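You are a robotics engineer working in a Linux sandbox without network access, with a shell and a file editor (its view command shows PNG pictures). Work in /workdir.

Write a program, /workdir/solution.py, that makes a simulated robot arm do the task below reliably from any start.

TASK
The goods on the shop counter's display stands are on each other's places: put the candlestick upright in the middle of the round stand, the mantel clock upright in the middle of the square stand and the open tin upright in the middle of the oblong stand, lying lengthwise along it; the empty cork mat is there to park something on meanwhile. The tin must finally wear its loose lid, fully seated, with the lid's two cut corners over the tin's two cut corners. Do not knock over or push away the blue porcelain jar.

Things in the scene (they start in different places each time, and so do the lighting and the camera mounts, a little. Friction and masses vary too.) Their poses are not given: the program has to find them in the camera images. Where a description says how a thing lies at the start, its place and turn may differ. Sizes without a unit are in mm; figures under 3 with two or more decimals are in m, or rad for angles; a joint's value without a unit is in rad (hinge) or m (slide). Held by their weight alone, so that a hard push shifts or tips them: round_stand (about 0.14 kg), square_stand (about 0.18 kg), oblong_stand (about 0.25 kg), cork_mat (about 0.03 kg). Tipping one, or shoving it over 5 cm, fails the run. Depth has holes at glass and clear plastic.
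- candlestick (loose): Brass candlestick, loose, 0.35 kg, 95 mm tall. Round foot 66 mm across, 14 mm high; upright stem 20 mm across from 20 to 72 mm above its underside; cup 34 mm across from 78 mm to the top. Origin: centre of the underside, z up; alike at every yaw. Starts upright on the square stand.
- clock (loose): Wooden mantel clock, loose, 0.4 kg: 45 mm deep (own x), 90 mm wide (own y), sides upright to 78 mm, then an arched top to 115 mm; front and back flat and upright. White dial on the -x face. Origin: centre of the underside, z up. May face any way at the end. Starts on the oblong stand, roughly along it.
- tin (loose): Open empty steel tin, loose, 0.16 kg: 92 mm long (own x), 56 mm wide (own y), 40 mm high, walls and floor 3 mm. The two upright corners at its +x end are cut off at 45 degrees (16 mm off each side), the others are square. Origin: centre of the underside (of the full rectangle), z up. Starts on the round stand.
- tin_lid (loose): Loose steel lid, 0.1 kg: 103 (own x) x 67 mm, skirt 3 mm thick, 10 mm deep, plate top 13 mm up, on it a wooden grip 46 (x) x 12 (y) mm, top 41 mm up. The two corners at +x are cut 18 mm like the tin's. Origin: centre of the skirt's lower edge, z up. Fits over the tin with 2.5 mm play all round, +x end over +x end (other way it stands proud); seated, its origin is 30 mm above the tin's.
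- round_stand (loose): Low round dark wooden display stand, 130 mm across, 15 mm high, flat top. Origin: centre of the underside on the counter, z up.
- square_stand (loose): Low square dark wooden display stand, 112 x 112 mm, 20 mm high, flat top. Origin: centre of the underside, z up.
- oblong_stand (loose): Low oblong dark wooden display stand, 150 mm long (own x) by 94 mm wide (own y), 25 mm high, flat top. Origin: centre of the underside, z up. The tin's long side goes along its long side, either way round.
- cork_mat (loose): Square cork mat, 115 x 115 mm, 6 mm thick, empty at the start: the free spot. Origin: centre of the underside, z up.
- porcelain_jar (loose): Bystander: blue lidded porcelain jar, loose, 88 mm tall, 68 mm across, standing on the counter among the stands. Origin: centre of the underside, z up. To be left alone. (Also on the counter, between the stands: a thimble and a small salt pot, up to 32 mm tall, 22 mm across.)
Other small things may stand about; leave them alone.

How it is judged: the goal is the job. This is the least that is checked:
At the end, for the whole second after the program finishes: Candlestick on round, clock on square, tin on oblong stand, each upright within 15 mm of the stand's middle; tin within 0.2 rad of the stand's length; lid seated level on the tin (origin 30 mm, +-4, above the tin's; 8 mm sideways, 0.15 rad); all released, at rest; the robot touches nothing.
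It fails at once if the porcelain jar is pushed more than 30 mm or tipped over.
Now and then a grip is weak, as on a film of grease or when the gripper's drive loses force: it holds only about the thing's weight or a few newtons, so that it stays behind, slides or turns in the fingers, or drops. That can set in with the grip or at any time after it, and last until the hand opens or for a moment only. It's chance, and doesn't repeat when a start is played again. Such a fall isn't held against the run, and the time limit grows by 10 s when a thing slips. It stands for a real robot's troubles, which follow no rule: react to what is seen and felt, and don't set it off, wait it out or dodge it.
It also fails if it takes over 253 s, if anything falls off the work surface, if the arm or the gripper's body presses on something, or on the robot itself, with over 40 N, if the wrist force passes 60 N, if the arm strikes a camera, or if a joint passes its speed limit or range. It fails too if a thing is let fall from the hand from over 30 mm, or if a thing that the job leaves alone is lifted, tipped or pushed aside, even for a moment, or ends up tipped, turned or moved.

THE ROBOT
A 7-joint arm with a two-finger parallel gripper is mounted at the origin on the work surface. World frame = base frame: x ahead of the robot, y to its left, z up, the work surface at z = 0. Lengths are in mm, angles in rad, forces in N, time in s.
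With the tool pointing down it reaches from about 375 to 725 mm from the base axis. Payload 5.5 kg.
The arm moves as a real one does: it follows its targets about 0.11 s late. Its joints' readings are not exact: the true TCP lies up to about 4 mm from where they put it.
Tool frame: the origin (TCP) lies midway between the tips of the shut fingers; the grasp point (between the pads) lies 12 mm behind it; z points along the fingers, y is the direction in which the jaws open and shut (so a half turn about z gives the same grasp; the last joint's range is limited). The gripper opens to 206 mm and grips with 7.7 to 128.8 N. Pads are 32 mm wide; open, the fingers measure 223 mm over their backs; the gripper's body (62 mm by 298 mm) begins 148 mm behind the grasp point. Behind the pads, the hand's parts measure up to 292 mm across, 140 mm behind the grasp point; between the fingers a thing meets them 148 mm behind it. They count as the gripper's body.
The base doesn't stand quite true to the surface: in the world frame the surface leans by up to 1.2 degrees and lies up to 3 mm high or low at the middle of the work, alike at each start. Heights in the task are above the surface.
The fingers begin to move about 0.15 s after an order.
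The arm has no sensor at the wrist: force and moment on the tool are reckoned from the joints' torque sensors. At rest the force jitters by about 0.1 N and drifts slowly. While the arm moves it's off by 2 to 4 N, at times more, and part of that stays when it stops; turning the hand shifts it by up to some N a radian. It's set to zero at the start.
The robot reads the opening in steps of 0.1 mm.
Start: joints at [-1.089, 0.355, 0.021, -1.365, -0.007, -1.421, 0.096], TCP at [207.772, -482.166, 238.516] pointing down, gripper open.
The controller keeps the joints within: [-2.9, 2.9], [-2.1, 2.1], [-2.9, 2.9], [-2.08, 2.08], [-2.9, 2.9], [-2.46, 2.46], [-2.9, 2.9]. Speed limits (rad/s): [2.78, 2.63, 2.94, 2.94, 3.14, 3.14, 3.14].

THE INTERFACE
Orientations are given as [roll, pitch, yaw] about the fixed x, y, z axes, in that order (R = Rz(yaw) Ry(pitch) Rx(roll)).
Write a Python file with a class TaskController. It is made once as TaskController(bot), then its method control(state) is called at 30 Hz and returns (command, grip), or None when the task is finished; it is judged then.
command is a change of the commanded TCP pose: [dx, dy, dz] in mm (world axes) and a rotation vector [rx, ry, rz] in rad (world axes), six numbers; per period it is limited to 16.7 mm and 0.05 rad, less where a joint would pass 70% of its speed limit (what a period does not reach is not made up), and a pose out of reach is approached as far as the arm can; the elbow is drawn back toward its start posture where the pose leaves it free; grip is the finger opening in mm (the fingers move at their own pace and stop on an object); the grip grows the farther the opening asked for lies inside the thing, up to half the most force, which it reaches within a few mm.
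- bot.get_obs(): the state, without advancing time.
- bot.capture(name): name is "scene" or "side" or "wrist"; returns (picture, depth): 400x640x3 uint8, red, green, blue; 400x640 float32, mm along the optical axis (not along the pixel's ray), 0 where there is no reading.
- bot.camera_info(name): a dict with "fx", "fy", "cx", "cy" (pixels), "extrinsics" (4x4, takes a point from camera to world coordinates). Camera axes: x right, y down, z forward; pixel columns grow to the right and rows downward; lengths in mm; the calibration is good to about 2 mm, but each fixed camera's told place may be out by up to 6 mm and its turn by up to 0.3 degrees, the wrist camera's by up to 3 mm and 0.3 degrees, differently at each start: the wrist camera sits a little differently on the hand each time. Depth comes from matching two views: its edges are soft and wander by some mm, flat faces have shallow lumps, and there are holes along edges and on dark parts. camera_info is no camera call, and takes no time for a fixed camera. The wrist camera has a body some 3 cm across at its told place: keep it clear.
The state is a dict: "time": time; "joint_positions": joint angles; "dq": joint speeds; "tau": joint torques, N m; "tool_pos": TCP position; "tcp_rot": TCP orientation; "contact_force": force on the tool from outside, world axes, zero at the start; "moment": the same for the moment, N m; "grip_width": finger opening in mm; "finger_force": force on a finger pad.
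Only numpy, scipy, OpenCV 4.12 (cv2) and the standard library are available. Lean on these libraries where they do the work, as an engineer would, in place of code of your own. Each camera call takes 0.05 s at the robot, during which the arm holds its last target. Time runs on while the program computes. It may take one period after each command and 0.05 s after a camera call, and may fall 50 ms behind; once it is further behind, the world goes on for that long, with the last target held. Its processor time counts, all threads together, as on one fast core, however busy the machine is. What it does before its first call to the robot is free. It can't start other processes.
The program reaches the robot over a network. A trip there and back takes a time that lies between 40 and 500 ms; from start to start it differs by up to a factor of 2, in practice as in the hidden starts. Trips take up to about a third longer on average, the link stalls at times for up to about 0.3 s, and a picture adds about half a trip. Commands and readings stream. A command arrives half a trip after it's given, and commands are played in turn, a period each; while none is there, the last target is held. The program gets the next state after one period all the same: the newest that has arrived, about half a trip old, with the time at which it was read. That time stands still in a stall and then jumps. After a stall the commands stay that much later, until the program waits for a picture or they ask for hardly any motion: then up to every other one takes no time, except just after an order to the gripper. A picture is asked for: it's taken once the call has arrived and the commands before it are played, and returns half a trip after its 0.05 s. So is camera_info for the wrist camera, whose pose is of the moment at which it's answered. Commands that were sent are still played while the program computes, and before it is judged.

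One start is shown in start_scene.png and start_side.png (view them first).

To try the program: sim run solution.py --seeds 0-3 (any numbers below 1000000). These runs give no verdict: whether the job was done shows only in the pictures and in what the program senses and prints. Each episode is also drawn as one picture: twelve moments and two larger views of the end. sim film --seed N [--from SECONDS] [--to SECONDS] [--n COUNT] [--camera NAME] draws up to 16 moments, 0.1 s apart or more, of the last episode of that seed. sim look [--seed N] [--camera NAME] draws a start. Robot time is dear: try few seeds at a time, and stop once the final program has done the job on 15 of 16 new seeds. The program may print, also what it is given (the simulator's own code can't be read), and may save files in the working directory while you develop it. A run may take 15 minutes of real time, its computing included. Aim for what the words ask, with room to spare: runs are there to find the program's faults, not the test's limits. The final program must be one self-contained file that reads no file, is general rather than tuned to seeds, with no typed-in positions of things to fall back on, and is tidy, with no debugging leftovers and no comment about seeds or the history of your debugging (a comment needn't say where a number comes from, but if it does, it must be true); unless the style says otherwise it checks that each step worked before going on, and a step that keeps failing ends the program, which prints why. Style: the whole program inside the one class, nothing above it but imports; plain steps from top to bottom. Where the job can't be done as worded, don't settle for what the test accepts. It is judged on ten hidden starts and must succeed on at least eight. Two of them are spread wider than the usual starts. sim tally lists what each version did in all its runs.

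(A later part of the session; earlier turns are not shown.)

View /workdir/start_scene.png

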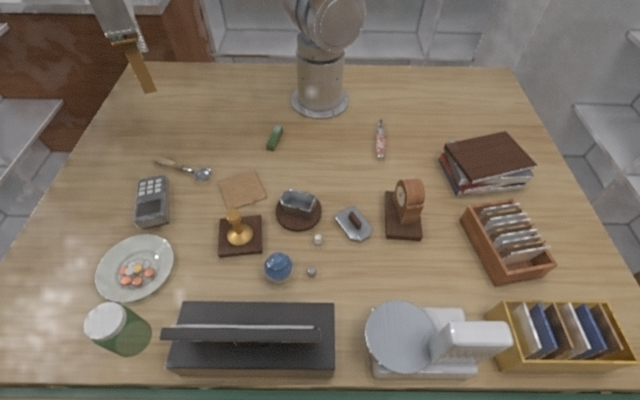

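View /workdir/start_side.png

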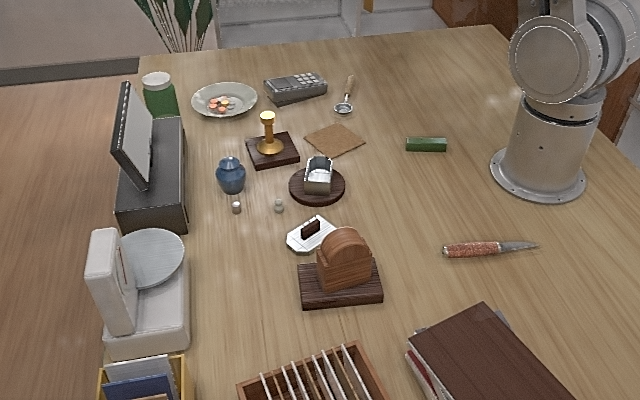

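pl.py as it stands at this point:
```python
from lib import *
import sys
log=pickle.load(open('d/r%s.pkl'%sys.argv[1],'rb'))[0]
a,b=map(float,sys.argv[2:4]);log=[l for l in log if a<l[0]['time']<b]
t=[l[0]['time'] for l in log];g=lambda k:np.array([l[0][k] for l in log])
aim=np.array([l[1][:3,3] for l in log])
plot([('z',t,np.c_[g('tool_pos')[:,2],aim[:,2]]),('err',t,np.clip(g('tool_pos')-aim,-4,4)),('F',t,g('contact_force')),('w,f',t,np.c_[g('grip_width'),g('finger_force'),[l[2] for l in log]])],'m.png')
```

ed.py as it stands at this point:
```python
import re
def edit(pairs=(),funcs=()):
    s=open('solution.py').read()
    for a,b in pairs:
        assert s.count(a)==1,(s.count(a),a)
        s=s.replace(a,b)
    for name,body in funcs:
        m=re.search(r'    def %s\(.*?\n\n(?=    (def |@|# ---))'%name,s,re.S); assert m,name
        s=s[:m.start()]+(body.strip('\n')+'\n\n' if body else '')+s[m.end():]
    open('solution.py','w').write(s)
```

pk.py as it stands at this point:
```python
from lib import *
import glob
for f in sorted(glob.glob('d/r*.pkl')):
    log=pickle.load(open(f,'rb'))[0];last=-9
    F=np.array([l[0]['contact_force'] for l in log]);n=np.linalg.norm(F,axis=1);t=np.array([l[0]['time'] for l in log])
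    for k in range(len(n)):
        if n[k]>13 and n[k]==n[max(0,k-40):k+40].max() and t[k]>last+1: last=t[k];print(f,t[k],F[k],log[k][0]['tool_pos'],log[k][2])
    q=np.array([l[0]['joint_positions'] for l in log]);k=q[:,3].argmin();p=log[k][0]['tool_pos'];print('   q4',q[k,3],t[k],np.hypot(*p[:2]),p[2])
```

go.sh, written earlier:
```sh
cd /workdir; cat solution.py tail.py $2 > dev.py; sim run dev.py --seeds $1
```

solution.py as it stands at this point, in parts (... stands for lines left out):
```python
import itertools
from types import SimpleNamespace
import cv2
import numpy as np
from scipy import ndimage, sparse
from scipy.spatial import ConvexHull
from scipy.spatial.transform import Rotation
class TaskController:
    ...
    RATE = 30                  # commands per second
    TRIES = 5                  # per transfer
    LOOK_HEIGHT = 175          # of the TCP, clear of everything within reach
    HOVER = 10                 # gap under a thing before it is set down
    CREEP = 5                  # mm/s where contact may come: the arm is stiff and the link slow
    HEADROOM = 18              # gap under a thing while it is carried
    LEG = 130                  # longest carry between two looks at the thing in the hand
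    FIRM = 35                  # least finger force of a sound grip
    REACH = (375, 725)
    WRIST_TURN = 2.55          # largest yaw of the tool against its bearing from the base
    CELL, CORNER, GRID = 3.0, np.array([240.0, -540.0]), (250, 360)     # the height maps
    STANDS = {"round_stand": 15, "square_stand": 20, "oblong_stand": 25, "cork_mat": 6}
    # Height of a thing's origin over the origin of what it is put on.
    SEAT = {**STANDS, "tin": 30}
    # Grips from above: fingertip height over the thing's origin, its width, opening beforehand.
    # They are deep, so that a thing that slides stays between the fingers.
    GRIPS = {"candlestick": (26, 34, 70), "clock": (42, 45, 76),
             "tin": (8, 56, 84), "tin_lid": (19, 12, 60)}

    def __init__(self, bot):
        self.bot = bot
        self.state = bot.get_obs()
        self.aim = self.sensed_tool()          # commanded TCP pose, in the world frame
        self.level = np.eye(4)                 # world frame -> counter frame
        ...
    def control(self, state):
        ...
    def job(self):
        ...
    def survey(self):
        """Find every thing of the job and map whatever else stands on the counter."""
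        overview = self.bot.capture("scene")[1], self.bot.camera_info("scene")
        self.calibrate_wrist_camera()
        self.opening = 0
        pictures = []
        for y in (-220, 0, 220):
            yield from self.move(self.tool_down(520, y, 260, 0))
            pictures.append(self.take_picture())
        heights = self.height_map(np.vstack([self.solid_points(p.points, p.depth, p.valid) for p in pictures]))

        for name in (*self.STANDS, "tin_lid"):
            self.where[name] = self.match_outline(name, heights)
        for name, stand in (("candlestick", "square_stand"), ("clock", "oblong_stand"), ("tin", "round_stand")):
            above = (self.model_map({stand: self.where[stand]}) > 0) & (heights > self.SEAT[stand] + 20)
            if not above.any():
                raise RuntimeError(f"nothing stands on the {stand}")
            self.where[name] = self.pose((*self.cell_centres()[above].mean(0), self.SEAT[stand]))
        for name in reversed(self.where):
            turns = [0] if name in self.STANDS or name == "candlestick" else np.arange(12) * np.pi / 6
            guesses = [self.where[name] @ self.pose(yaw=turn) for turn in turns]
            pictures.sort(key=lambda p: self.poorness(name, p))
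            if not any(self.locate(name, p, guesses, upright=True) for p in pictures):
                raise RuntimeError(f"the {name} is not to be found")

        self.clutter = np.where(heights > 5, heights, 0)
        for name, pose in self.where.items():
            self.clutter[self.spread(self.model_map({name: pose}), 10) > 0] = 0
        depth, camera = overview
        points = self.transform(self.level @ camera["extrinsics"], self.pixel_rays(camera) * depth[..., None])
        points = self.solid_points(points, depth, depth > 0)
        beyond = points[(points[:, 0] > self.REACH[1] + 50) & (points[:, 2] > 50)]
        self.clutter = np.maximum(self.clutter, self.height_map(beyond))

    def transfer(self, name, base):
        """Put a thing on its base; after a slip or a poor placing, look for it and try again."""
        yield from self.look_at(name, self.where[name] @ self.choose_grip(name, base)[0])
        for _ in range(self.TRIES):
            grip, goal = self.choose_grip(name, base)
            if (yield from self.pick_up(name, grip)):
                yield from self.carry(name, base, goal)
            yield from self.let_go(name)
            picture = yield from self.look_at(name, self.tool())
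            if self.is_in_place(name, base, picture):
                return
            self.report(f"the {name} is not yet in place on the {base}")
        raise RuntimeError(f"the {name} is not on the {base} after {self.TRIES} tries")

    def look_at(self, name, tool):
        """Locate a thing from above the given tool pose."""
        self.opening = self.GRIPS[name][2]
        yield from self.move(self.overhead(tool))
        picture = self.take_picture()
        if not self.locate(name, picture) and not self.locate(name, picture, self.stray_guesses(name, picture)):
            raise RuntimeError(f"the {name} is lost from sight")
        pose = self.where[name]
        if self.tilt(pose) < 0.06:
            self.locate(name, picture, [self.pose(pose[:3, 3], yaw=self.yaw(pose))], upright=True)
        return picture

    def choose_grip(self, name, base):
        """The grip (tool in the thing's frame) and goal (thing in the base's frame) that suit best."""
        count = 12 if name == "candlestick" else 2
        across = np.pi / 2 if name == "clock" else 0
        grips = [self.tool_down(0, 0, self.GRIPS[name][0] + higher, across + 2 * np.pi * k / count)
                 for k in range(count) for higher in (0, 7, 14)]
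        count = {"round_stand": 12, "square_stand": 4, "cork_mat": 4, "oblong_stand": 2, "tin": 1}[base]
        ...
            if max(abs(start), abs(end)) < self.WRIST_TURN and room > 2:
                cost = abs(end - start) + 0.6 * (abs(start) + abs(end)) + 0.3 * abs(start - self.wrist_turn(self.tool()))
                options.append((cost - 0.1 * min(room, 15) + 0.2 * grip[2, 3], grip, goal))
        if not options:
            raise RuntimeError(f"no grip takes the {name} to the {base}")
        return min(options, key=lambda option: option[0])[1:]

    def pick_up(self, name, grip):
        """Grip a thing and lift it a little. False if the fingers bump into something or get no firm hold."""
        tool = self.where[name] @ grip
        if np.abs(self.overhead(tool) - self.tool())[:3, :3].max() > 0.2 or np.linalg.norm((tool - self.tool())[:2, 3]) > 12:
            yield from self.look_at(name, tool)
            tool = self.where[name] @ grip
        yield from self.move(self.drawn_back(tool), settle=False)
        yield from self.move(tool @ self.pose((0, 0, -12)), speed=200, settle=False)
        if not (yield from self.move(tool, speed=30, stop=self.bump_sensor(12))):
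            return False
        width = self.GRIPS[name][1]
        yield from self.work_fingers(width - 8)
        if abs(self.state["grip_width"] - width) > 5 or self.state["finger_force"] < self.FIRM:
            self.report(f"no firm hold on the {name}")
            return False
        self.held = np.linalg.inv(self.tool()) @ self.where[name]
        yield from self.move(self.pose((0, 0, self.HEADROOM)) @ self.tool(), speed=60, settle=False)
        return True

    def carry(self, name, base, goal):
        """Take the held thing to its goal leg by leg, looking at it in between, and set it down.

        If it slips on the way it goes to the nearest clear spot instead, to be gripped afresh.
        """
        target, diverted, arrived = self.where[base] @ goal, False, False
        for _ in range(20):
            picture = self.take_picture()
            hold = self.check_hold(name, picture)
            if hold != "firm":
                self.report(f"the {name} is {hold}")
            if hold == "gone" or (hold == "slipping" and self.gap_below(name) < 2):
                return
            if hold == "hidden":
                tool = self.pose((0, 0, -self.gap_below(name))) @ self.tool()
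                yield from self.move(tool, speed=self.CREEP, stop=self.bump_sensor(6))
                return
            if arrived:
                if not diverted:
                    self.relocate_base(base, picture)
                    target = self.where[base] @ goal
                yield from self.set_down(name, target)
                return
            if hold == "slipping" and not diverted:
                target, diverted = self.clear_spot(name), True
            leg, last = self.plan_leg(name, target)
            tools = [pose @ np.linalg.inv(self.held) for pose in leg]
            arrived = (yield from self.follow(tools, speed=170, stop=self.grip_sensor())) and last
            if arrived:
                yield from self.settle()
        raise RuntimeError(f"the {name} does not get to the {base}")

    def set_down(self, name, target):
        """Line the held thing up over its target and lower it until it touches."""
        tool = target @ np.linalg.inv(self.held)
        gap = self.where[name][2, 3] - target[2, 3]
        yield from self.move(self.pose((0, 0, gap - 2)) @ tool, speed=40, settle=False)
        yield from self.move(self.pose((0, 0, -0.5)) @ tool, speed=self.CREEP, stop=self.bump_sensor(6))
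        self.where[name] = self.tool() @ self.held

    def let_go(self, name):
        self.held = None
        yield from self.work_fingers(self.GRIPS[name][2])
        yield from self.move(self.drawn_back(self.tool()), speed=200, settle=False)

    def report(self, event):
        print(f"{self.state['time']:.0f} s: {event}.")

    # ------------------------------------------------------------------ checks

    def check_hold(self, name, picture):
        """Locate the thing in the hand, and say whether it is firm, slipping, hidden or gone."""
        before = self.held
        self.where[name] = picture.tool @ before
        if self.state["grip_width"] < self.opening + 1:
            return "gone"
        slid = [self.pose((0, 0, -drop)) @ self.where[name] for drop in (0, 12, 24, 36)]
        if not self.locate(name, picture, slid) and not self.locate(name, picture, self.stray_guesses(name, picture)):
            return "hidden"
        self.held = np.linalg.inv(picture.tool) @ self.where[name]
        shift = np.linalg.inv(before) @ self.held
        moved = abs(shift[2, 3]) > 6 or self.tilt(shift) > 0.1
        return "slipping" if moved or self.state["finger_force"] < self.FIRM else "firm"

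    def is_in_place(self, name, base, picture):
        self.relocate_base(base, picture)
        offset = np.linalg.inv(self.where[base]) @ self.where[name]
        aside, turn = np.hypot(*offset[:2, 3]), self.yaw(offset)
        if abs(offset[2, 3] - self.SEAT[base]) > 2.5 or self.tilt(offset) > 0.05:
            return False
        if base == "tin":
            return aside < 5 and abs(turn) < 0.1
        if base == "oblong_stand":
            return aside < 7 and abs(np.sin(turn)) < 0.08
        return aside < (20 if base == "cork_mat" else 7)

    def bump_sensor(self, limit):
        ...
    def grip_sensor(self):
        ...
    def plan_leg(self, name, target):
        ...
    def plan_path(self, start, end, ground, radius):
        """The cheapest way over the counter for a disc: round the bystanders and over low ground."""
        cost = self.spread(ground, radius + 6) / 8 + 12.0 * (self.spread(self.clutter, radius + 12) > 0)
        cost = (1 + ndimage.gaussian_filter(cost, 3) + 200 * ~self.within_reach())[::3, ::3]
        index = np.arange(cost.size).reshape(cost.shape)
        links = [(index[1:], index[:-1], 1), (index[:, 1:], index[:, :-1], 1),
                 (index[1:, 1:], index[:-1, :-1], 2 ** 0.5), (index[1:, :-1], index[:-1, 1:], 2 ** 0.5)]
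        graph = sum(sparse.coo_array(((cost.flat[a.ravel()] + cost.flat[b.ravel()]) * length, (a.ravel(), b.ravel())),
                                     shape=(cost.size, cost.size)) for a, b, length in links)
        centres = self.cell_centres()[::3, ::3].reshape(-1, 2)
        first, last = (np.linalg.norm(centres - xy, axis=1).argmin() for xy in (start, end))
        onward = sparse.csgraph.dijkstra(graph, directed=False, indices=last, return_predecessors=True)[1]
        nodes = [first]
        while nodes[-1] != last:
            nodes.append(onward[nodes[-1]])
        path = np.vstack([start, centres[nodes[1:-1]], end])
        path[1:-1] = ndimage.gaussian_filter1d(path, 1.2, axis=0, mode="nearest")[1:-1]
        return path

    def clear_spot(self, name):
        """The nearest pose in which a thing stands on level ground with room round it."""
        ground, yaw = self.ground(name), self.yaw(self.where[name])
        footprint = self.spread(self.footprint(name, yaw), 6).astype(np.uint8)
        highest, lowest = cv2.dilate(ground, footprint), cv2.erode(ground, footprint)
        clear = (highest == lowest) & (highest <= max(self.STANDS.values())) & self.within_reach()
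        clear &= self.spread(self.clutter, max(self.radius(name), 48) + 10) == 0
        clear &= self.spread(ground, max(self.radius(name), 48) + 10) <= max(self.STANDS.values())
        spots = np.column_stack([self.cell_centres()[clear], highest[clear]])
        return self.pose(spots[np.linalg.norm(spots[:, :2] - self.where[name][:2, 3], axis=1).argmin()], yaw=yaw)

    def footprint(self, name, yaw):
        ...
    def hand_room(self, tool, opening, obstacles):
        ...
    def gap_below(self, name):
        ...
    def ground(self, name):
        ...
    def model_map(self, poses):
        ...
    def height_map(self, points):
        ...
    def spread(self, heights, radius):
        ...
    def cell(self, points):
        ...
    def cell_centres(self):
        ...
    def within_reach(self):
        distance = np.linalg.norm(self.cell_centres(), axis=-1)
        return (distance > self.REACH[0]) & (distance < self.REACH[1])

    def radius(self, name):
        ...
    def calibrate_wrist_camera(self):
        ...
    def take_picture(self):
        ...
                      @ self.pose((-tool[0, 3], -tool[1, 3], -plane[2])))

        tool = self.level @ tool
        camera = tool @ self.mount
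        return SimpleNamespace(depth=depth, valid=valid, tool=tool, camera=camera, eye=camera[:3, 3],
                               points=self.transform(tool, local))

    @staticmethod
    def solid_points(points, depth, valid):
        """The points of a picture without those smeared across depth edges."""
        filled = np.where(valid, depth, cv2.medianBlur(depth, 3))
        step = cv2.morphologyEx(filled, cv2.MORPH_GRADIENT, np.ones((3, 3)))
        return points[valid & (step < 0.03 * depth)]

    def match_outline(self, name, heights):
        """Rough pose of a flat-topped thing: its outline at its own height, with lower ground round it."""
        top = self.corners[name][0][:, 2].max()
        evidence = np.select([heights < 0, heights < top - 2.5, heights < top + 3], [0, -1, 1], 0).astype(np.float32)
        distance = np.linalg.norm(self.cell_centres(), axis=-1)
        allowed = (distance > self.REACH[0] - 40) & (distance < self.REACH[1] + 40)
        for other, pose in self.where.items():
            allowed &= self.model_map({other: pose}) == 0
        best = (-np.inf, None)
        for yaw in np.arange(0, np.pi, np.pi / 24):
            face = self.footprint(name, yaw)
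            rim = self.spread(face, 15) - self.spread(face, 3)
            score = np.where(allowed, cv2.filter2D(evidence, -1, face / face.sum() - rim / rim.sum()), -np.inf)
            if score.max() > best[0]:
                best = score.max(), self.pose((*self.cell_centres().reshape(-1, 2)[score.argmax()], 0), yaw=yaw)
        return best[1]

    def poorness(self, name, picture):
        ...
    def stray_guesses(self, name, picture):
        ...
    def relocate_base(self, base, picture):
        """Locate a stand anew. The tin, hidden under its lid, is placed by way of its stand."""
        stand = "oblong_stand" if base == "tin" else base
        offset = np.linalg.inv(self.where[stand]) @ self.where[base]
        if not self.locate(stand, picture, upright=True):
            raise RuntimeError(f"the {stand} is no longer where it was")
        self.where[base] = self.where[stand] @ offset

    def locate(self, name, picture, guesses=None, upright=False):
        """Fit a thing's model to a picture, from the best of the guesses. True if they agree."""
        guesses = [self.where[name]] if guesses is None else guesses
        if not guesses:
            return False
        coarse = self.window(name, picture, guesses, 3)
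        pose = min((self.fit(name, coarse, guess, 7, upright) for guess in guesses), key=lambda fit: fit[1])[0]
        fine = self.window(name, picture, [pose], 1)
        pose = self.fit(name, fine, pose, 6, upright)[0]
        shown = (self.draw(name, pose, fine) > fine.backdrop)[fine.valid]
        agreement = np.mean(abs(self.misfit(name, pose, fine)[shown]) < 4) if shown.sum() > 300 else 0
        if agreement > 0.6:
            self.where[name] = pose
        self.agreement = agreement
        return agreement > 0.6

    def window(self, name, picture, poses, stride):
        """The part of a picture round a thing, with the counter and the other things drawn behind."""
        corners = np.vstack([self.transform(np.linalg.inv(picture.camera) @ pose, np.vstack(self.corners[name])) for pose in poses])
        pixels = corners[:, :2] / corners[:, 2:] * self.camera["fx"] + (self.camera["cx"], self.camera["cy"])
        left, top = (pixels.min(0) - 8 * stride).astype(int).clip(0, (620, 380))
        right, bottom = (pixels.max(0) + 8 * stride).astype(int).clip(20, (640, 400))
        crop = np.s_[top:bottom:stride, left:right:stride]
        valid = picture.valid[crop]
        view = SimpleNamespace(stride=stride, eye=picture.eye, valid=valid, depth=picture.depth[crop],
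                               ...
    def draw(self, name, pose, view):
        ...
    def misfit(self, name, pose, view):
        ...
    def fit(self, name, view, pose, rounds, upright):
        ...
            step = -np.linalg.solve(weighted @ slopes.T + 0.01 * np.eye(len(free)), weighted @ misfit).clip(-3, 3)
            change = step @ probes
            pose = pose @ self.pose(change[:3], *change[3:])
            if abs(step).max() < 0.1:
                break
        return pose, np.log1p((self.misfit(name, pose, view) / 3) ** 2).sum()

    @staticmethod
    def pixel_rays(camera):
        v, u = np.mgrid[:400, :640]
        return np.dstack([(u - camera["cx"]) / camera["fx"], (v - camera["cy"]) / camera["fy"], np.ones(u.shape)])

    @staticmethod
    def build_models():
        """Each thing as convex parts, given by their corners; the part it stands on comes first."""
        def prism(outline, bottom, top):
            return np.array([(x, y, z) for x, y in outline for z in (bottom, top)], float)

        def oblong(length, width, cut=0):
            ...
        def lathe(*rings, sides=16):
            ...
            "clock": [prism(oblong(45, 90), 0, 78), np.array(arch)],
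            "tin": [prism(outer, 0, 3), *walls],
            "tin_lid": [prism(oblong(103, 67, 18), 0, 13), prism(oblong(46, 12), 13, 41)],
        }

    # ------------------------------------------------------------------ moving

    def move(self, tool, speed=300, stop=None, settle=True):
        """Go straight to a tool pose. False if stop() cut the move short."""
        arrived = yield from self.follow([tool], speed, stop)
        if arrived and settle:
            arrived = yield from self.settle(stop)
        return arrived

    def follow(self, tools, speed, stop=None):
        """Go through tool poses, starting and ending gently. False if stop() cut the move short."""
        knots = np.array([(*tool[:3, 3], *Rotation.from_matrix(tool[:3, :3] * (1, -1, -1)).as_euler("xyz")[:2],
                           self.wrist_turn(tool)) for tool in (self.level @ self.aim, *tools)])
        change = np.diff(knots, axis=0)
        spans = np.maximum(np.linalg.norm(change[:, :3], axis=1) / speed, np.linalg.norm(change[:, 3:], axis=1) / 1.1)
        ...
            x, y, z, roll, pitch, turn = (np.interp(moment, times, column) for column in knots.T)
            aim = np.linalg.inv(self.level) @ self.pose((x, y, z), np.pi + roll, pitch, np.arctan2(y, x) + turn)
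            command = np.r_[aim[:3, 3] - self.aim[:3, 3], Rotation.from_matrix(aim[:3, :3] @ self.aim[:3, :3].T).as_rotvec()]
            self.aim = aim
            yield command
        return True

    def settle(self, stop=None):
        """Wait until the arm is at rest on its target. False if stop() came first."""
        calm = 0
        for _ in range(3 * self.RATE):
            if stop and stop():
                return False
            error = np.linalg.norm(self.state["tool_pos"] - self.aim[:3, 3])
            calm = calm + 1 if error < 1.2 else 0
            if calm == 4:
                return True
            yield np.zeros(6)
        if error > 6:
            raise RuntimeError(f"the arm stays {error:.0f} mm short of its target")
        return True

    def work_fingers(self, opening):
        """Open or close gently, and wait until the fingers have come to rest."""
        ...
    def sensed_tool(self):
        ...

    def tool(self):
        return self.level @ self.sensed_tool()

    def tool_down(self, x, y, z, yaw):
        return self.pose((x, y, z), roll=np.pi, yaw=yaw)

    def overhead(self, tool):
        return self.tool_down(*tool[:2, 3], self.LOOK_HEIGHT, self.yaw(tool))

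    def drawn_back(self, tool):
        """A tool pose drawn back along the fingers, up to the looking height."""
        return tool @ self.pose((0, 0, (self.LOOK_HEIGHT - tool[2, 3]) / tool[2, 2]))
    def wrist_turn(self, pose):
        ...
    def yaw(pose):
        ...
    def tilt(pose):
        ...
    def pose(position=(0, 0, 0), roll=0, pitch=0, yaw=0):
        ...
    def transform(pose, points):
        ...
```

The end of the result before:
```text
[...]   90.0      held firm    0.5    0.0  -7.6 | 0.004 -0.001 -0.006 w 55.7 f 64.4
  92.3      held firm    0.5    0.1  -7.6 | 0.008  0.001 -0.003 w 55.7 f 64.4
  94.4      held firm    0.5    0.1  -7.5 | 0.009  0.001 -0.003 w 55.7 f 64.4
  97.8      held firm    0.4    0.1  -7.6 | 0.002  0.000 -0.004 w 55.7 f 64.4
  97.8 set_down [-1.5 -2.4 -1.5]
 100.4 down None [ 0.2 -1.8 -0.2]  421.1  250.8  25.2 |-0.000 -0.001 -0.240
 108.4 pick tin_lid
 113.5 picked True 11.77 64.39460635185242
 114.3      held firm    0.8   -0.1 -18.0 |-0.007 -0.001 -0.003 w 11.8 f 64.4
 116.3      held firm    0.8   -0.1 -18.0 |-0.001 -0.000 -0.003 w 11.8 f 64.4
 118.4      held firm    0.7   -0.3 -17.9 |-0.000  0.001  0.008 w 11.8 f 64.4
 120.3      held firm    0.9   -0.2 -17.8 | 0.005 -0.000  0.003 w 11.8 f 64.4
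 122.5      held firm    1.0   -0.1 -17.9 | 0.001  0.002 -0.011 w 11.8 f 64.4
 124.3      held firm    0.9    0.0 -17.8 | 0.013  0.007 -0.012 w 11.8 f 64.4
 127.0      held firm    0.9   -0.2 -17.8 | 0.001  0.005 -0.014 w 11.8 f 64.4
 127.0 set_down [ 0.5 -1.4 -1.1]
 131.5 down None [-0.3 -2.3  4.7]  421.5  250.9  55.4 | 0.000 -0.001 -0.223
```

```bash
cd /workdir; python3 pl.py 4896 70.5 78; cp m.png m2.png; python3 pl.py 4896 17 50
```

View /workdir/m2.png

View /workdir/m.png

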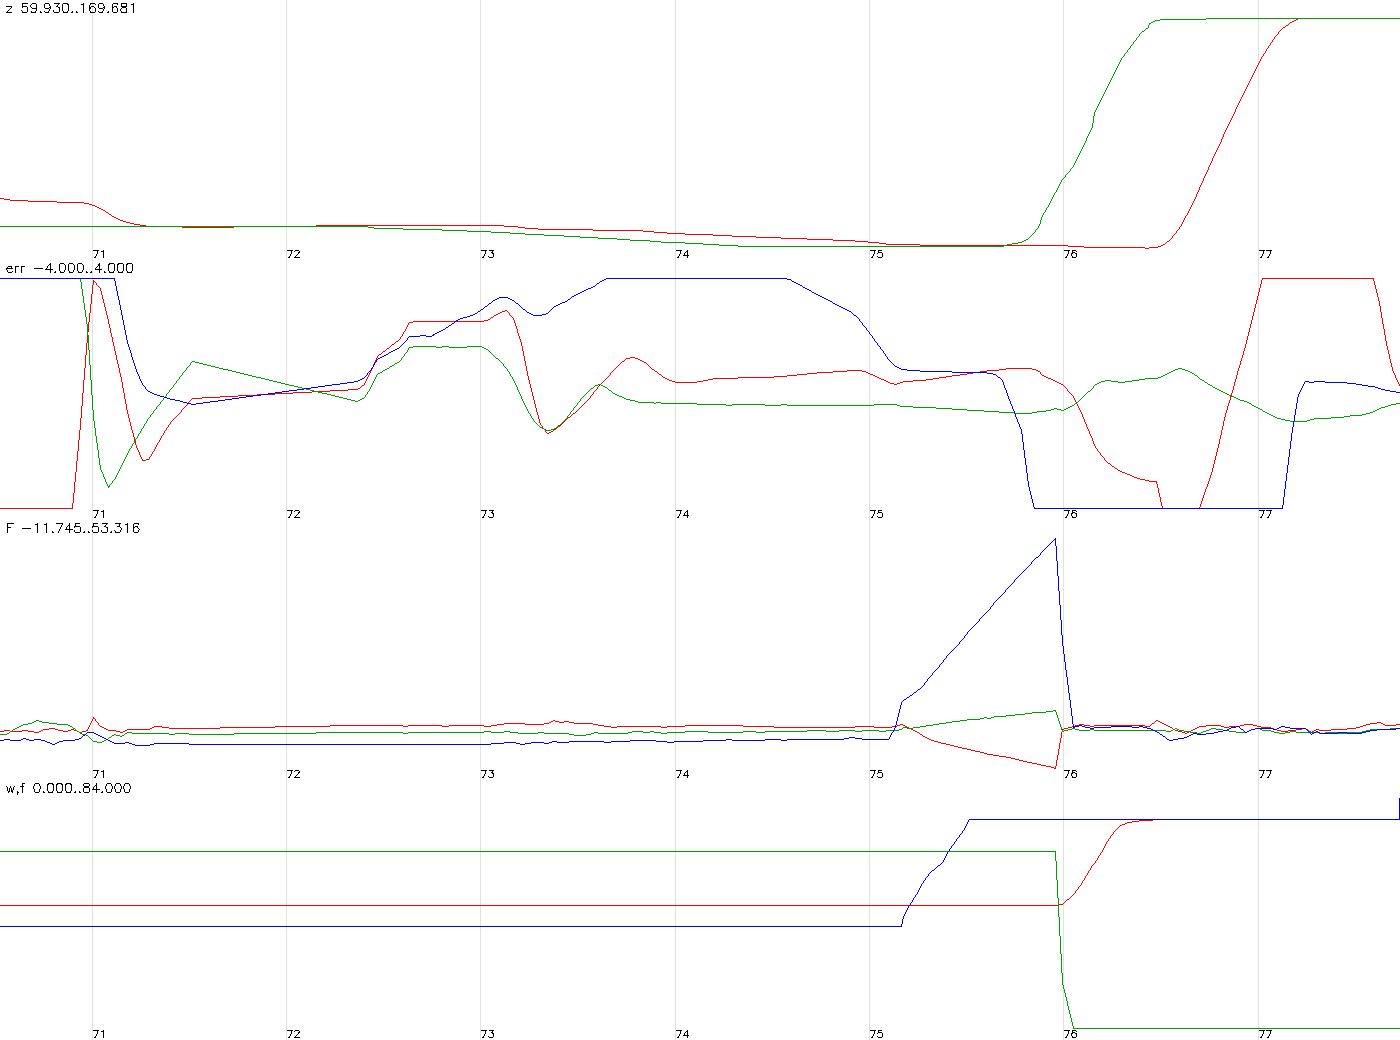

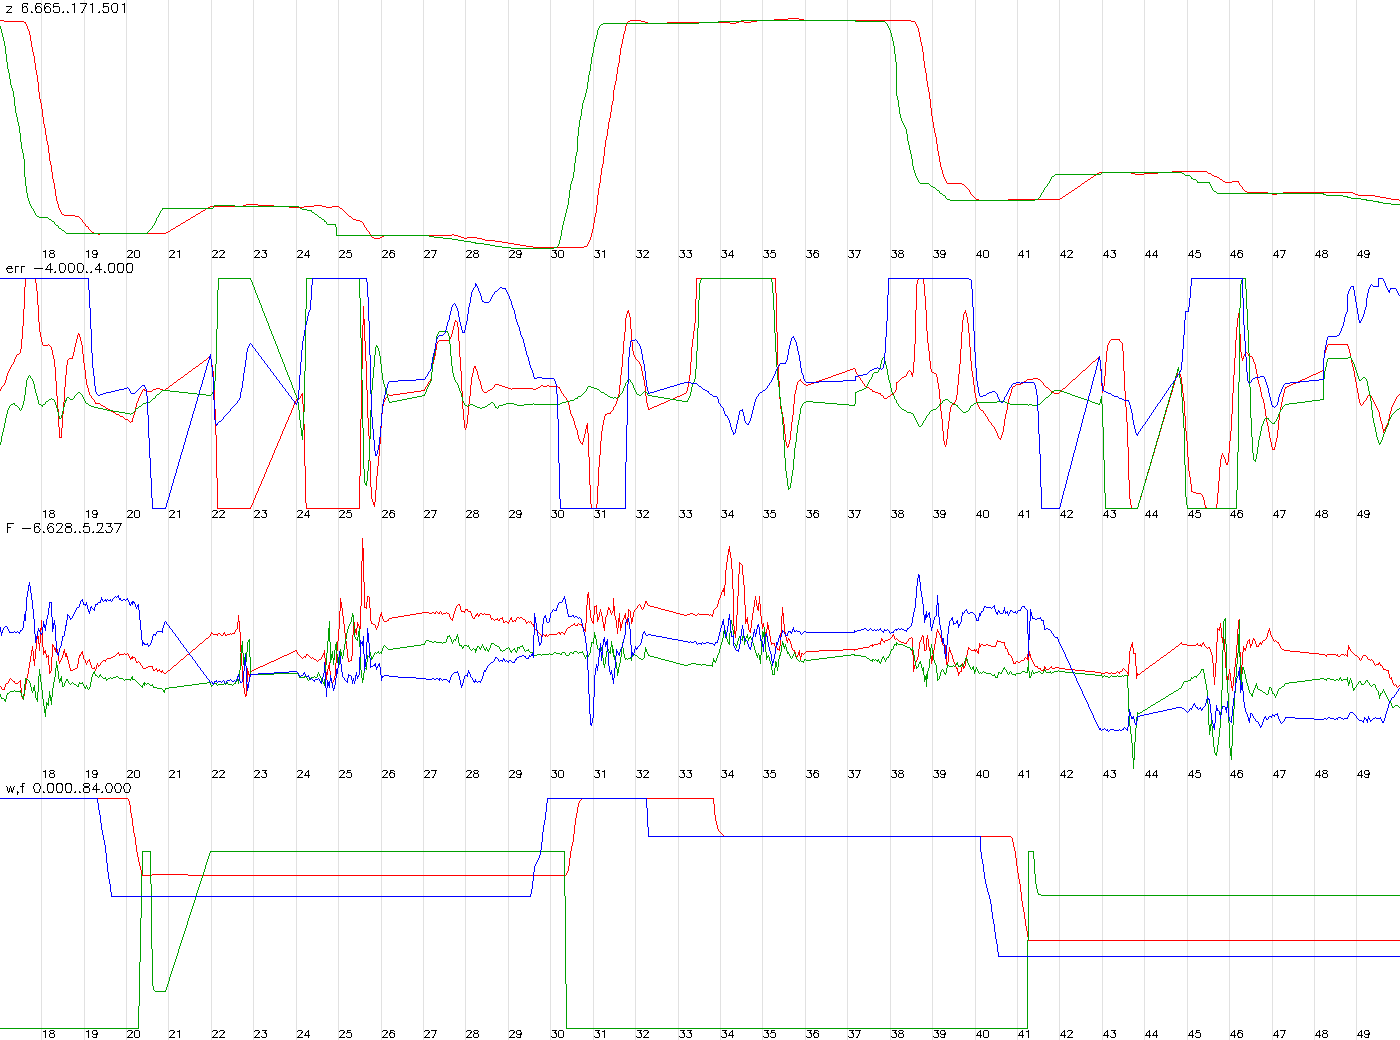

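```bash
cd /workdir; cat > x1.py <<'E'
D=TaskController
class TaskController(D):
    def job(s):
        yield from s.survey()
        yield from s.transfer("tin", "cork_mat")
        yield from s.transfer("candlestick", "round_stand")
        yield from s.transfer("clock", "square_stand")
        yield from s.transfer("tin_lid", "oblong_stand") if 0 else ()
    def set_down(s,name,target):
        w=s.state['grip_width'];out=[]
        for d in (2,1.2,.8,.5,.25,0):
            s.opening=w-d
            for _ in range(28): yield np.zeros(6)
            out.append((d,round(s.state['grip_width'],1),round(s.state['finger_force'],1)))
        print(name,w,[tuple(map(float,o)) for o in out])
        tool = target @ np.linalg.inv(s.held);k=len(s.log)
        yield from s.move(s.pose((0,0,-3))@tool,speed=5,settle=False)
        for _ in range(45): yield np.zeros(6)
        print('  maxF',max(l[0]['contact_force'][2] for l in s.log[k:]),s.state['finger_force'],s.state['contact_force'])
        s.where[name] = s.tool() @ s.held
E
sh go.sh 3 x1.py
```

```text
seed 3: ran (105.19 s, 2.82 s of it while the program computed)
  peaks (forces smoothed over 0.04 s; joint_speed as a share of its limit): {'wrist_N': 53.97, 'joint_speed': 0.32}
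  printed:
    tin 55.747 [(2.0, 55.7, 64.4), (1.2, 55.9, 54.3), (0.8, 55.9, 39.4), (0.5, 55.9, 28.2), (0.25, 56.0, 18.8), (0.0, 56.0, 9.7)]
      maxF 19.820650443771253 9.417479038238525 [-1.92932569  3.43040663 16.4955032 ]
       40.8 tin cork_mat True    0.2   -0.7   6.0 | 0.000  0.000 -0.001
    candlestick 31.779000000000003 [(2.0, 31.8, 64.4), (1.2, 31.9, 55.1), (0.8, 32.0, 44.3), (0.5, 32.1, 36.5), (0.25, 32.2, 30.2), (0.0, 32.3, 24.1)]
      maxF 52.54600911581593 24.09970632790646 [-7.1141928   8.06683037 49.5811114 ]
       74.1 candlestick round_stand True   -0.2    0.1  16.0 | 0.000  0.000 -0.523
    clock 44.726 [(2.0, 44.7, 64.4), (1.2, 44.8, 55.1), (0.8, 44.8, 40.1), (0.5, 44.9, 28.9), (0.25, 44.9, 19.6), (0.0, 44.9, 10.4)]
      maxF 23.77700454086137 11.677149385213852 [-6.67565205 -1.36501135 23.58104954]
      103.6 clock square_stand True   -1.1   -0.4  20.5 | 0.000  0.000  0.012
    tag 6117 end 102.975 maxq [1.09 0.79 0.34 2.02 0.23 1.53 0.74]
seed 3 drawn, picture: /workdir/pics/film_13_3.png
1 run
```

```bash
cd /workdir; python3 - <<'E'
from ed import edit
edit(pairs=[
('TRIES = 5 ','TRIES = 6 '),
('CREEP = 5 ','CREEP = 7 '),
('FIRM = 35 ','FIRM = 55 '),
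('''"tin": (8, 56, 84), "tin_lid": (19, 12, 60)}''','''"tin": (9, 56, 84), "tin_lid": (21, 12, 60)}'''),
('''        for y in (-220, 0, 220):
            yield from self.move(self.tool_down(520, y, 260, 0))
''','''        for view in self.wide_views():
            yield from self.move(view)
'''),
('''            if hold == "gone" or (hold == "slipping" and self.gap_below(name) < 2):
                return
            if hold == "hidden":
''','''            if hold == "gone" or (hold == "slipping" and self.gap_below(name) < 2):
                return
            if hold == "hidden":
                self.ease_grip(name)
'''),
('''                target, diverted = self.clear_spot(name), True
''','''                spot = self.clear_spot(name)
                if self.apart(spot, self.where[name]) + 30 < self.apart(target, self.where[name]):
                    target, diverted = spot, True
'''),
('''        self.where[name] = picture.tool @ before
        if self.state["grip_width"] < self.opening + 1:
            return "gone"
''','''        self.where[name] = picture.tool @ before
        if self.state["grip_width"] < self.opening + 1:
            self.held = None
            return "gone"
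'''),
('''    def is_in_place(self, name, base, picture):
''','''    def is_in_place(self, name, base, picture):
        if self.apart(self.where[name], self.where[base]) > 50:
            return False
'''),
('''        cost = (1 + ndimage.gaussian_filter(cost, 3) + 200 * ~self.within_reach())[::3, ::3]''',
'''        cost = 1 + ndimage.gaussian_filter(cost + 20 * ~self.within_reach(20) + 200 * ~self.within_reach(0), 3)[::3, ::3]'''),
('''<= max(self.STANDS.values())) & self.within_reach()''','''<= max(self.STANDS.values())) & self.within_reach(15)'''),
('''        distance = np.linalg.norm(self.cell_centres(), axis=-1)
        allowed = (distance > self.REACH[0] - 40) & (distance < self.REACH[1] + 40)
''','''        allowed = self.within_reach(-40)
'''),
('''< 200
        labels''','''< 250
        labels'''),
('''    @staticmethod
    def yaw(''','''    @staticmethod
    def apart(pose, other):
        return np.linalg.norm(pose[:2, 3] - other[:2, 3])

    @staticmethod
    def yaw('''),
('''    def overhead(''','''    def wide_views(self):
        """Tool poses from which the wrist camera covers the counter in front of the robot."""
        return [self.tool_down(520, y, 260, 0) for y in (-220, 0, 220)]

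    def overhead('''),
],funcs=[
('within_reach','''
    def within_reach(self, margin):
        distance = np.linalg.norm(self.cell_centres(), axis=-1)
        return (distance > self.REACH[0] + margin) & (distance < self.REACH[1] - margin)
'''),
('transfer','''
    def transfer(self, name, base):
        """Put a thing on its base; after a slip or a poor placing, look for it and try again."""
        for _ in range(self.TRIES):
            yield from self.look_at(name, self.where[name] @ self.choose_grip(name, base)[0])
            grip, goal = self.choose_grip(name, base)
            if (yield from self.pick_up(name, grip)):
                yield from self.carry(name, base, goal)
            yield from self.let_go(name)
            picture = yield from self.look_at(name, self.tool())
            if self.is_in_place(name, base, picture):
                return
            self.report(f"the {name} is not yet in place on the {base}")
            if base == "tin" and self.apart(self.where[name], self.where[base]) < 90:
                yield from self.uncover_tin()
        raise RuntimeError(f"the {name} is not on the {base} after {self.TRIES} tries")

    def uncover_tin(self):
        """Take a lid that lies askew off the tin, and see whether the tin has moved under it."""
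        yield from self.transfer("tin_lid", "cork_mat")
        picture = yield from self.look_at("tin", self.where["tin"] @ self.choose_grip("tin", "oblong_stand")[0])
        if not self.is_in_place("tin", "oblong_stand", picture):
            yield from self.transfer("tin", "oblong_stand")
'''),
('look_at','''
    def look_at(self, name, tool):
        """Locate a thing from above the given tool pose, or else from farther off."""
        self.opening = self.GRIPS[name][2]
        for view in (self.overhead(tool), *sorted(self.wide_views(), key=lambda view: self.apart(view, tool))):
            yield from self.move(view)
            picture = self.take_picture()
            if self.locate(name, picture) or self.locate(name, picture, self.stray_guesses(name, picture)):
                pose = self.where[name]
                if self.tilt(pose) < 0.06:
                    self.locate(name, picture, [self.pose(pose[:3, 3], yaw=self.yaw(pose))], upright=True)
                return picture
        raise RuntimeError(f"the {name} is lost from sight")
'''),
('pick_up','''
    def pick_up(self, name, grip):
        """Grip a thing and lift it a little. False if the fingers get no firm hold."""
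        tool, width = self.where[name] @ grip, self.GRIPS[name][1]
        yield from self.move(self.drawn_back(tool), settle=False)
        yield from self.move(tool @ self.pose((0, 0, -12)), speed=200, settle=False)
        yield from self.move(tool, speed=30)
        self.held = np.linalg.inv(self.tool()) @ self.where[name]
        yield from self.work_fingers(width - 8)
        if abs(self.state["grip_width"] - width) > 5 or self.state["finger_force"] < self.FIRM:
            self.report(f"no firm hold on the {name}")
            return False
        yield from self.move(self.pose((0, 0, self.HEADROOM)) @ self.tool(), speed=60, settle=False)
        return True
'''),
('set_down','''
    def set_down(self, name, target):
        """Line the held thing up over its target and lower it, loosely held, until it touches."""
        tool = target @ np.linalg.inv(self.held)
        gap = self.where[name][2, 3] - target[2, 3]
        yield from self.move(self.pose((0, 0, max(gap - 1, 1))) @ tool, speed=20, settle=False)
        self.ease_grip(name)
        yield from self.move(tool, speed=self.CREEP, stop=self.bump_sensor(6))
        self.where[name] = self.tool() @ self.held

    def ease_grip(self, name):
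        """Grip with about 12 N, so that a thing that touches down early slides up in the fingers."""
        give = 0.013 if name == "candlestick" else 0.0045       # mm per N by which the pads yield
        squeeze = 12 / 40                                       # the grip grows by 40 N per mm
        self.opening = self.state["grip_width"] + give * (self.state["finger_force"] - 12) - squeeze
'''),
('let_go','''
    def let_go(self, name):
        """Open the hand if it is round something, and draw it back."""
        if self.held is not None:
            self.held = None
            yield from self.work_fingers(self.GRIPS[name][2])
        yield from self.move(self.drawn_back(self.tool()), speed=200, settle=False)
'''),
('locate','''
    def locate(self, name, picture, guesses=None, upright=False):
        """Fit a thing's model to a picture, from the best of the guesses. True if it explains what is seen."""
        guesses = [self.where[name]] if guesses is None else guesses
        if not guesses:
            return False
        coarse = self.window(name, picture, guesses, 3)
        pose = min((self.fit(name, coarse, guess, 9, upright) for guess in guesses), key=lambda fit: fit[1])[0]
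        fine = self.window(name, picture, [pose], 1)
        pose = self.fit(name, fine, pose, 6, upright)[0]
        shown = (self.draw(name, pose, fine) > fine.backdrop)[fine.valid]
        with_it, without = (abs(misfit[shown]).clip(0, 15).sum() for misfit in
                            (self.misfit(name, pose, fine), (1 / fine.backdrop - fine.depth)[fine.valid]))
        sunk = -self.transform(pose, np.vstack(self.corners[name]))[:, 2].min()
        self.agreement = with_it / (without + 1)
        found = shown.sum() > 300 and with_it < 0.4 * without and sunk < 5
        if found:
            self.where[name] = pose
        return found
'''),
('move','''
    def move(self, tool, speed=300, stop=None, settle=True):
        """Go straight to a tool pose, or until stop() says so."""
        for _ in range(2):
            if not (yield from self.follow([tool], speed, stop)) or not settle or (yield from self.settle(stop)):
                return
        raise RuntimeError(f"the arm cannot get to {tool[:3, 3].round()}")
'''),
('settle','''
    def settle(self, stop=None):
        """Wait until the arm rests on its target, or stop() says so. False if it stays short of it."""
        calm = 0
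        for _ in range(3 * self.RATE):
            calm = calm + 1 if np.linalg.norm(self.state["tool_pos"] - self.aim[:3, 3]) < 1.2 else 0
            if calm == 4 or (stop and stop()):
                return True
            yield np.zeros(6)
        self.aim = self.sensed_tool()
        return False
'''),
])
E
rm d/r*; sh go.sh 5-10; python3 pk.py; grep -hE " True [0-9]| False [0-9]" d/r*.txt | awk '{k=$3; v=$(NF-1); if(v>m[k])m[k]=v} END{for(k in m)print k,m[k]}'
```

```text
seed 5: ran (171.88 s, 5.55 s of it while the program computed)
  peaks (forces smoothed over 0.04 s; joint_speed as a share of its limit): {'wrist_N': 15.68, 'joint_speed': 0.35}
  printed:
    22 s: the tin is slipping.
    24 s: the tin is slipping.
       31.1 tin cork_mat False -151.9  133.2  14.7 | 0.000  0.000  0.029
    31 s: the tin is not yet in place on the cork_mat.
       50.7 tin cork_mat True    0.1    0.2   5.9 | 0.000  0.000 -1.571
       73.1 candlestick round_stand True   -1.2   -0.6  16.0 | 0.000  0.000  0.524
       95.8 clock square_stand True   -2.0   -0.9  19.9 | 0.000  0.000 -0.001
      123.2 tin oblong_stand True   -0.7    0.8  24.9 | 0.000  0.000 -3.138
    133 s: the tin_lid is slipping.
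    136 s: the tin_lid is slipping.
      142.3 tin_lid tin False  214.2 -499.5 -25.1 | 0.000  0.000  0.246
    142 s: the tin_lid is not yet in place on the tin.
      170.2 tin_lid tin True    0.0    0.7  29.9 | 0.000  0.000 -0.001
    Done: the goods are on their stands and the lid is on the tin.
    tag 4896 end 169.5083 maxq [1.09 0.96 0.34 1.99 0.15 1.6  1.65]
seed 6: ran (154.87 s, 5.67 s of it while the program computed)
  peaks (forces smoothed over 0.04 s; joint_speed as a share of its limit): {'wrist_N': 31.53, 'joint_speed': 0.34}
  printed:
    22 s: the tin is slipping.
    25 s: the tin is slipping.
       32.2 tin cork_mat False -148.3 -140.8  14.9 | 0.000  0.000 -1.614
    32 s: the tin is not yet in place on the cork_mat.
       53.9 tin cork_mat True   -0.8    0.2   6.0 | 0.000  0.000  0.011
       78.4 candlestick round_stand True    0.4    0.0  16.2 | 0.000  0.000 -0.524
       99.4 clock square_stand True   -2.8   -0.9  20.2 | 0.000  0.000  0.007
      124.2 tin oblong_stand True   -0.3   -0.3  24.9 | 0.000  0.000  0.005
      153.1 tin_lid tin True   -0.2   -0.0  30.1 | 0.000  0.000 -0.028
    Done: the goods are on their stands and the lid is on the tin.
    tag 4435 end 152.3583 maxq [1.09 0.88 0.34 2.03 0.21 1.56 1.59]
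seed 7: ran (145.5 s, 4.78 s of it while the program computed)
  peaks (forces smoothed over 0.04 s; joint_speed as a share of its limit): {'wrist_N': 34.47, 'joint_speed': 0.35}
  printed:
       37.6 tin cork_mat True   -0.0    0.3   5.9 | 0.000  0.000  3.132
       67.9 candlestick round_stand True   -0.2   -0.0  16.0 | 0.000  0.000  1.047
       92.7 clock square_stand True    0.5   -0.1  20.6 | 0.000  0.000  0.011
      118.1 tin oblong_stand True    0.2   -0.0  25.1 | 0.000  0.000  3.124
      143.6 tin_lid tin True   -0.7   -1.4  29.8 | 0.000  0.000 -0.020
    Done: the goods are on their stands and the lid is on the tin.
    tag 3666 end 142.85 maxq [1.09 0.9  0.34 1.61 0.2  1.61 2.32]
seed 8: ran (141.97 s, 4.55 s of it while the program computed)
  peaks (forces smoothed over 0.04 s; joint_speed as a share of its limit): {'wrist_N': 25.78, 'joint_speed': 0.36}
  printed:
       39.3 tin cork_mat True   -1.3    0.3   5.6 | 0.000  0.000 -0.007
       61.8 candlestick round_stand True    0.2   -0.6  15.9 | 0.000  0.000 -0.524
       84.8 clock square_stand True    2.2   -0.1  19.9 | 0.000  0.000 -0.012
      110.6 tin oblong_stand True   -0.7    0.7  24.7 | 0.000  0.000  0.008
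      140.2 tin_lid tin True   -0.1    0.4  30.0 | 0.000  0.000  0.019
    Done: the goods are on their stands and the lid is on the tin.
    tag 7572 end 139.35 maxq [1.09 0.91 0.34 1.94 0.24 1.61 1.75]
seed 9: ran (129.39 s, 3.73 s of it while the program computed)
  peaks (forces smoothed over 0.04 s; joint_speed as a share of its limit): {'wrist_N': 29.62, 'joint_speed': 0.34}
  printed:
       33.7 tin cork_mat True   -0.9   -0.4   5.9 | 0.000  0.000 -1.560
       62.1 candlestick round_stand True    0.2   -0.6  16.2 | 0.000  0.000  1.047
       83.2 clock square_stand True    1.8   -0.9  20.7 | 0.000  0.000 -0.009
      105.7 tin oblong_stand True    0.3   -0.0  24.9 | 0.000  0.000  0.006
      127.8 tin_lid tin True    0.8    0.5  30.1 | 0.000  0.000  0.000
    Done: the goods are on their stands and the lid is on the tin.
    tag 5006 end 127.1167 maxq [1.09 0.88 0.38 1.98 0.26 1.58 1.81]
seed 10: ran (136.82 s, 3.69 s of it while the program computed)
  peaks (forces smoothed over 0.04 s; joint_speed as a share of its limit): {'wrist_N': 18.92, 'joint_speed': 0.34}
  printed:
       34.8 tin cork_mat True   -1.0   -1.7   5.9 | 0.000  0.000  0.003
       59.7 candlestick round_stand True   -0.6   -1.0  15.6 | 0.000  0.000 -0.524
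       84.7 clock square_stand True   -0.4    0.9  19.7 | 0.000  0.000  1.559
      108.4 tin oblong_stand True   -0.2    0.4  24.9 | 0.000  0.000  3.121
      135.2 tin_lid tin True   -1.0   -0.4  29.9 | 0.000  0.000  0.007
    Done: the goods are on their stands and the lid is on the tin.
    tag 4577 end 134.45 maxq [1.09 0.89 0.34 1.76 0.19 1.58 1.12]
seed 5 drawn, picture: /workdir/pics/film_19_5.png
seed 6 drawn, picture: /workdir/pics/film_19_6.png
seed 7 drawn, picture: /workdir/pics/film_19_7.png
seed 8 drawn, picture: /workdir/pics/film_19_8.png
seed 9 drawn, picture: /workdir/pics/film_19_9.png
seed 10 drawn, picture: /workdir/pics/film_19_10.png
6 run
d/r3666.pkl 33.2583 [-7.705 -0.07  36.691] [502.077 250.781   9.153] 84.0
d/r3666.pkl 63.9667 [ 0.074  1.875 18.261] [667.088 233.285  36.502] 70.0
d/r3666.pkl 88.2333 [-6.855  4.681 28.8  ] [ 552.267 -226.317   57.543] 76.0
d/r3666.pkl 140.1 [ 3.724  2.715 19.194] [561.443  35.547  70.985] 60.0
   q4 -1.608709325073536 109.1083 558.5840772164593 44.38096113418297
d/r4435.pkl 21.1583 [-6.206 -0.102 14.565] [ 518.758 -276.781   20.793] 48.0
d/r4435.pkl 74.4917 [-8.122  7.391 32.266] [ 519.746 -279.499   38.703] 70.0
   q4 -2.0344271812785606 44.675 426.72430049253234 27.458031200371117
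d/r4577.pkl 55.9167 [-5.319  1.253 20.23 ] [ 660.368 -235.743   33.988] 70.0
   q4 -1.7576086088766305 124.2917 483.81640937412556 101.03603341317557
d/r4896.pkl 68.7583 [ 2.638 -0.103 16.639] [546.598 111.544  36.421] 70.0
d/r4896.pkl 92.0833 [-3.412  1.947 12.618] [539.558 -84.519  56.477] 76.0
   q4 -1.990383330432207 154.3 409.9358620397632 34.67768292551677
d/r5006.pkl 30.125 [-5.212  1.694 26.569] [474.417  43.717  10.094] 84.0
d/r5006.pkl 79.2583 [-2.227  5.922 30.207] [ 497.279 -273.981   57.423] 76.0
d/r5006.pkl 124.3583 [ 2.732  2.417 17.103] [ 569.752 -138.387   69.762] 60.0
   q4 -1.9824365565844293 46.8417 416.50872842700056 41.07460531492267
d/r7572.pkl 57.8833 [-1.435  3.833 25.53 ] [ 500.902 -232.614   40.686] 70.0
d/r7572.pkl 135.9833 [ 0.687  0.674 22.517] [651.207  17.297  71.264] 60.0
   q4 -1.9352553725802026 118.2333 440.66266952062233 19.086393297167355
clock 0.16
True 55.854
cork_mat 0.34
tin 0.28
round_stand 0.15
tin_lid 0.11
candlestick 0.17
oblong_stand 0.19
square_stand 0.11
```

```bash
cd /workdir; python3 - <<'E'
from ed import edit
edit(pairs=[('with_it < 0.4 *','with_it < 0.5 *'),
('''        tool = target @ np.linalg.inv(self.held)
        gap = self.where[name][2, 3] - target[2, 3]
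        yield from self.move(self.pose((0, 0, max(gap - 1, 1))) @ tool, speed=20, settle=False)
        self.ease_grip(name)
        yield from self.move(tool, speed''','''        tool = target @ np.linalg.inv(self.held)
        gap = self.where[name][2, 3] - target[2, 3]
        yield from self.move(self.pose((0, 0, max(gap - 1, 1))) @ tool, speed=20, settle=False)
        self.ease_grip(name)
        yield from self.move(self.pose((0, 0, 1)) @ tool, speed'''),
('loosely held, until it touches.','loosely held, to within a millimetre.')])
E
cat > x2.py <<'E'
D=TaskController
class TaskController(D):
    def __init__(s,bot):
        D.__init__(s,bot);s.rng=np.random.default_rng(int(s.tag)+SALT);s.fire=None;s.n=0;s.todo=set(s.rng.choice(5,3,replace=False));s.k=-1;s.loose=None;s.seen=set()
    def carry(s,name,base,goal):
        if (name,base) not in s.seen:
            s.seen.add((name,base));s.k+=1
            if s.k in s.todo:
                s.fire=(name,s.rng.uniform(45,130),s.where[name].copy(),s.rng.random()<.5)
        yield from D.carry(s,name,base,goal)
        s.fire=s.loose=None
    def grip_sensor(s):
        f=D.grip_sensor(s);return lambda: f() and not (s.loose and s.loose[1])
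    def control(s,st):
        r=D.control(s,st)
        if r is None: return r
        if s.fire and s.held is not None:
            name,dist,p0,blind=s.fire;T=s.level@s.aim@s.held
            if s.apart(T,p0)>dist and s.gap_below(name)<60 and T[2,3]-s.ground(name)[s.cell(T[:3,3])]<MAXH:
                s.loose=[st['grip_width']+(0.8 if name=='candlestick' else .45),blind,8];s.fire=None;print('  inject',name,st['time'],T[:3,3].round(),'blind',blind)
        if s.loose and s.held is not None:
            s.loose[2]-=1
            if s.loose[2]>0 or s.loose[1]: return r[0],s.loose[0]
        return r
SALT=0;MAXH=45
E
rm d/r*; sh go.sh 11-14 x2.py
```

```text
seed 11: ran (136.33 s, 4.44 s of it while the program computed)
  peaks (forces smoothed over 0.04 s; joint_speed as a share of its limit): {'wrist_N': 5.72, 'joint_speed': 0.31}
  printed:
       39.2 tin cork_mat True    0.2   -1.1   5.9 | 0.000  0.000  1.574
       63.1 candlestick round_stand True   -2.2   -1.1  15.8 | 0.000  0.000  0.556
      inject clock 73.3917 [618. 213.  43.] blind True
    75 s: the clock is slipping.
    78 s: the clock is slipping.
       84.4 clock square_stand False  379.0   22.4   0.2 | 0.000  0.000  0.581
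    84 s: the clock is not yet in place on the square_stand.
      111.1 clock square_stand True    1.2   -0.6  20.0 | 0.000  0.000  0.019
      inject tin 122.475 [447. 270.  28.] blind False
    124 s: the tin is slipping.
    127 s: the tin is slipping.
      134.6 tin oblong_stand False -123.5   -2.2  -0.2 | 0.000  0.000  0.949
    135 s: the tin is not yet in place on the oblong_stand.
    Giving up: no grip takes the tin to the oblong_stand
    tag 3736 end 133.7667 maxq [1.09 0.82 0.42 2.   0.22 1.53 1.22]
seed 12: stopped at 119.75 s: the force at the wrist passed 60 N (119.75 s, 5.66 s of it while the program computed)
  peaks (forces smoothed over 0.04 s; joint_speed as a share of its limit): {'wrist_N': 60.18, 'joint_speed': 0.34}
  printed:
       40.1 tin cork_mat True    0.3   -1.5   6.0 | 0.000  0.000  1.576
       67.8 candlestick round_stand True   -0.6    0.7  15.7 | 0.000  0.000 -0.524
      inject clock 77.8 [420.  65.  43.] blind True
    79 s: the clock is slipping.
       82.2 clock square_stand False  -83.8  218.9  -0.3 | 0.000  0.000  0.098
    82 s: the clock is not yet in place on the square_stand.
      102.8 clock square_stand True    0.2   -0.4  19.7 | 0.000  0.000  0.009
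      inject tin 115.0917 [503. 304.  24.] blind True
    117 s: the tin is hidden.
seed 13: ran (196.13 s, 6.47 s of it while the program computed)
  peaks (forces smoothed over 0.04 s; joint_speed as a share of its limit): {'wrist_N': 10.47, 'joint_speed': 0.31}
  printed:
      inject tin 26.5917 [602. -18.  38.] blind False
    28 s: the tin is gone.
       31.4 tin cork_mat False  141.6  110.9  -0.1 | 0.000  0.000 -0.171
    31 s: the tin is not yet in place on the cork_mat.
       54.7 tin cork_mat True   -0.5   -0.3   5.9 | 0.000  0.000 -1.568
       77.9 candlestick round_stand True   -0.4   -0.5  16.0 | 0.000  0.000 -0.046
      inject clock 88.3917 [666. 187.  43.] blind True
    90 s: the clock is slipping.
    93 s: the clock is slipping.
      100.3 clock square_stand False  109.3  -85.4   0.1 | 0.000  0.000  0.484
    100 s: the clock is not yet in place on the square_stand.
      120.7 clock square_stand True   -0.4    0.1  20.3 | 0.000  0.000 -0.053
      149.4 tin oblong_stand True   -0.1   -0.6  25.0 | 0.000  0.000 -0.042
      inject tin_lid 166.075 [678.  81.  43.] blind False
    168 s: the tin_lid is gone.
      171.1 tin_lid tin False    0.9 -163.5 -25.1 | 0.000  0.000 -0.559
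    171 s: the tin_lid is not yet in place on the tin.
      194.3 tin_lid tin True   -0.2   -0.3  29.9 | 0.000  0.000 -0.066
    Done: the goods are on their stands and the lid is on the tin.
    tag 6682 end 193.4917 maxq [1.09 0.88 0.36 1.9  0.24 1.59 1.41]
seed 14: stopped at 33.43 s: the force at the wrist passed 60 N (33.43 s, 1.88 s of it while the program computed)
  peaks (forces smoothed over 0.04 s; joint_speed as a share of its limit): {'wrist_N': 60.2, 'joint_speed': 0.32}
  printed:
      inject tin 27.1 [591. 159.  42.] blind True
    29 s: the tin is hidden.
seed 11 drawn, picture: /workdir/pics/film_23_11.png
seed 12 drawn, picture: /workdir/pics/film_23_12.png
seed 13 drawn, picture: /workdir/pics/film_23_13.png
seed 14 drawn, picture: /workdir/pics/film_23_14.png
4 run
```

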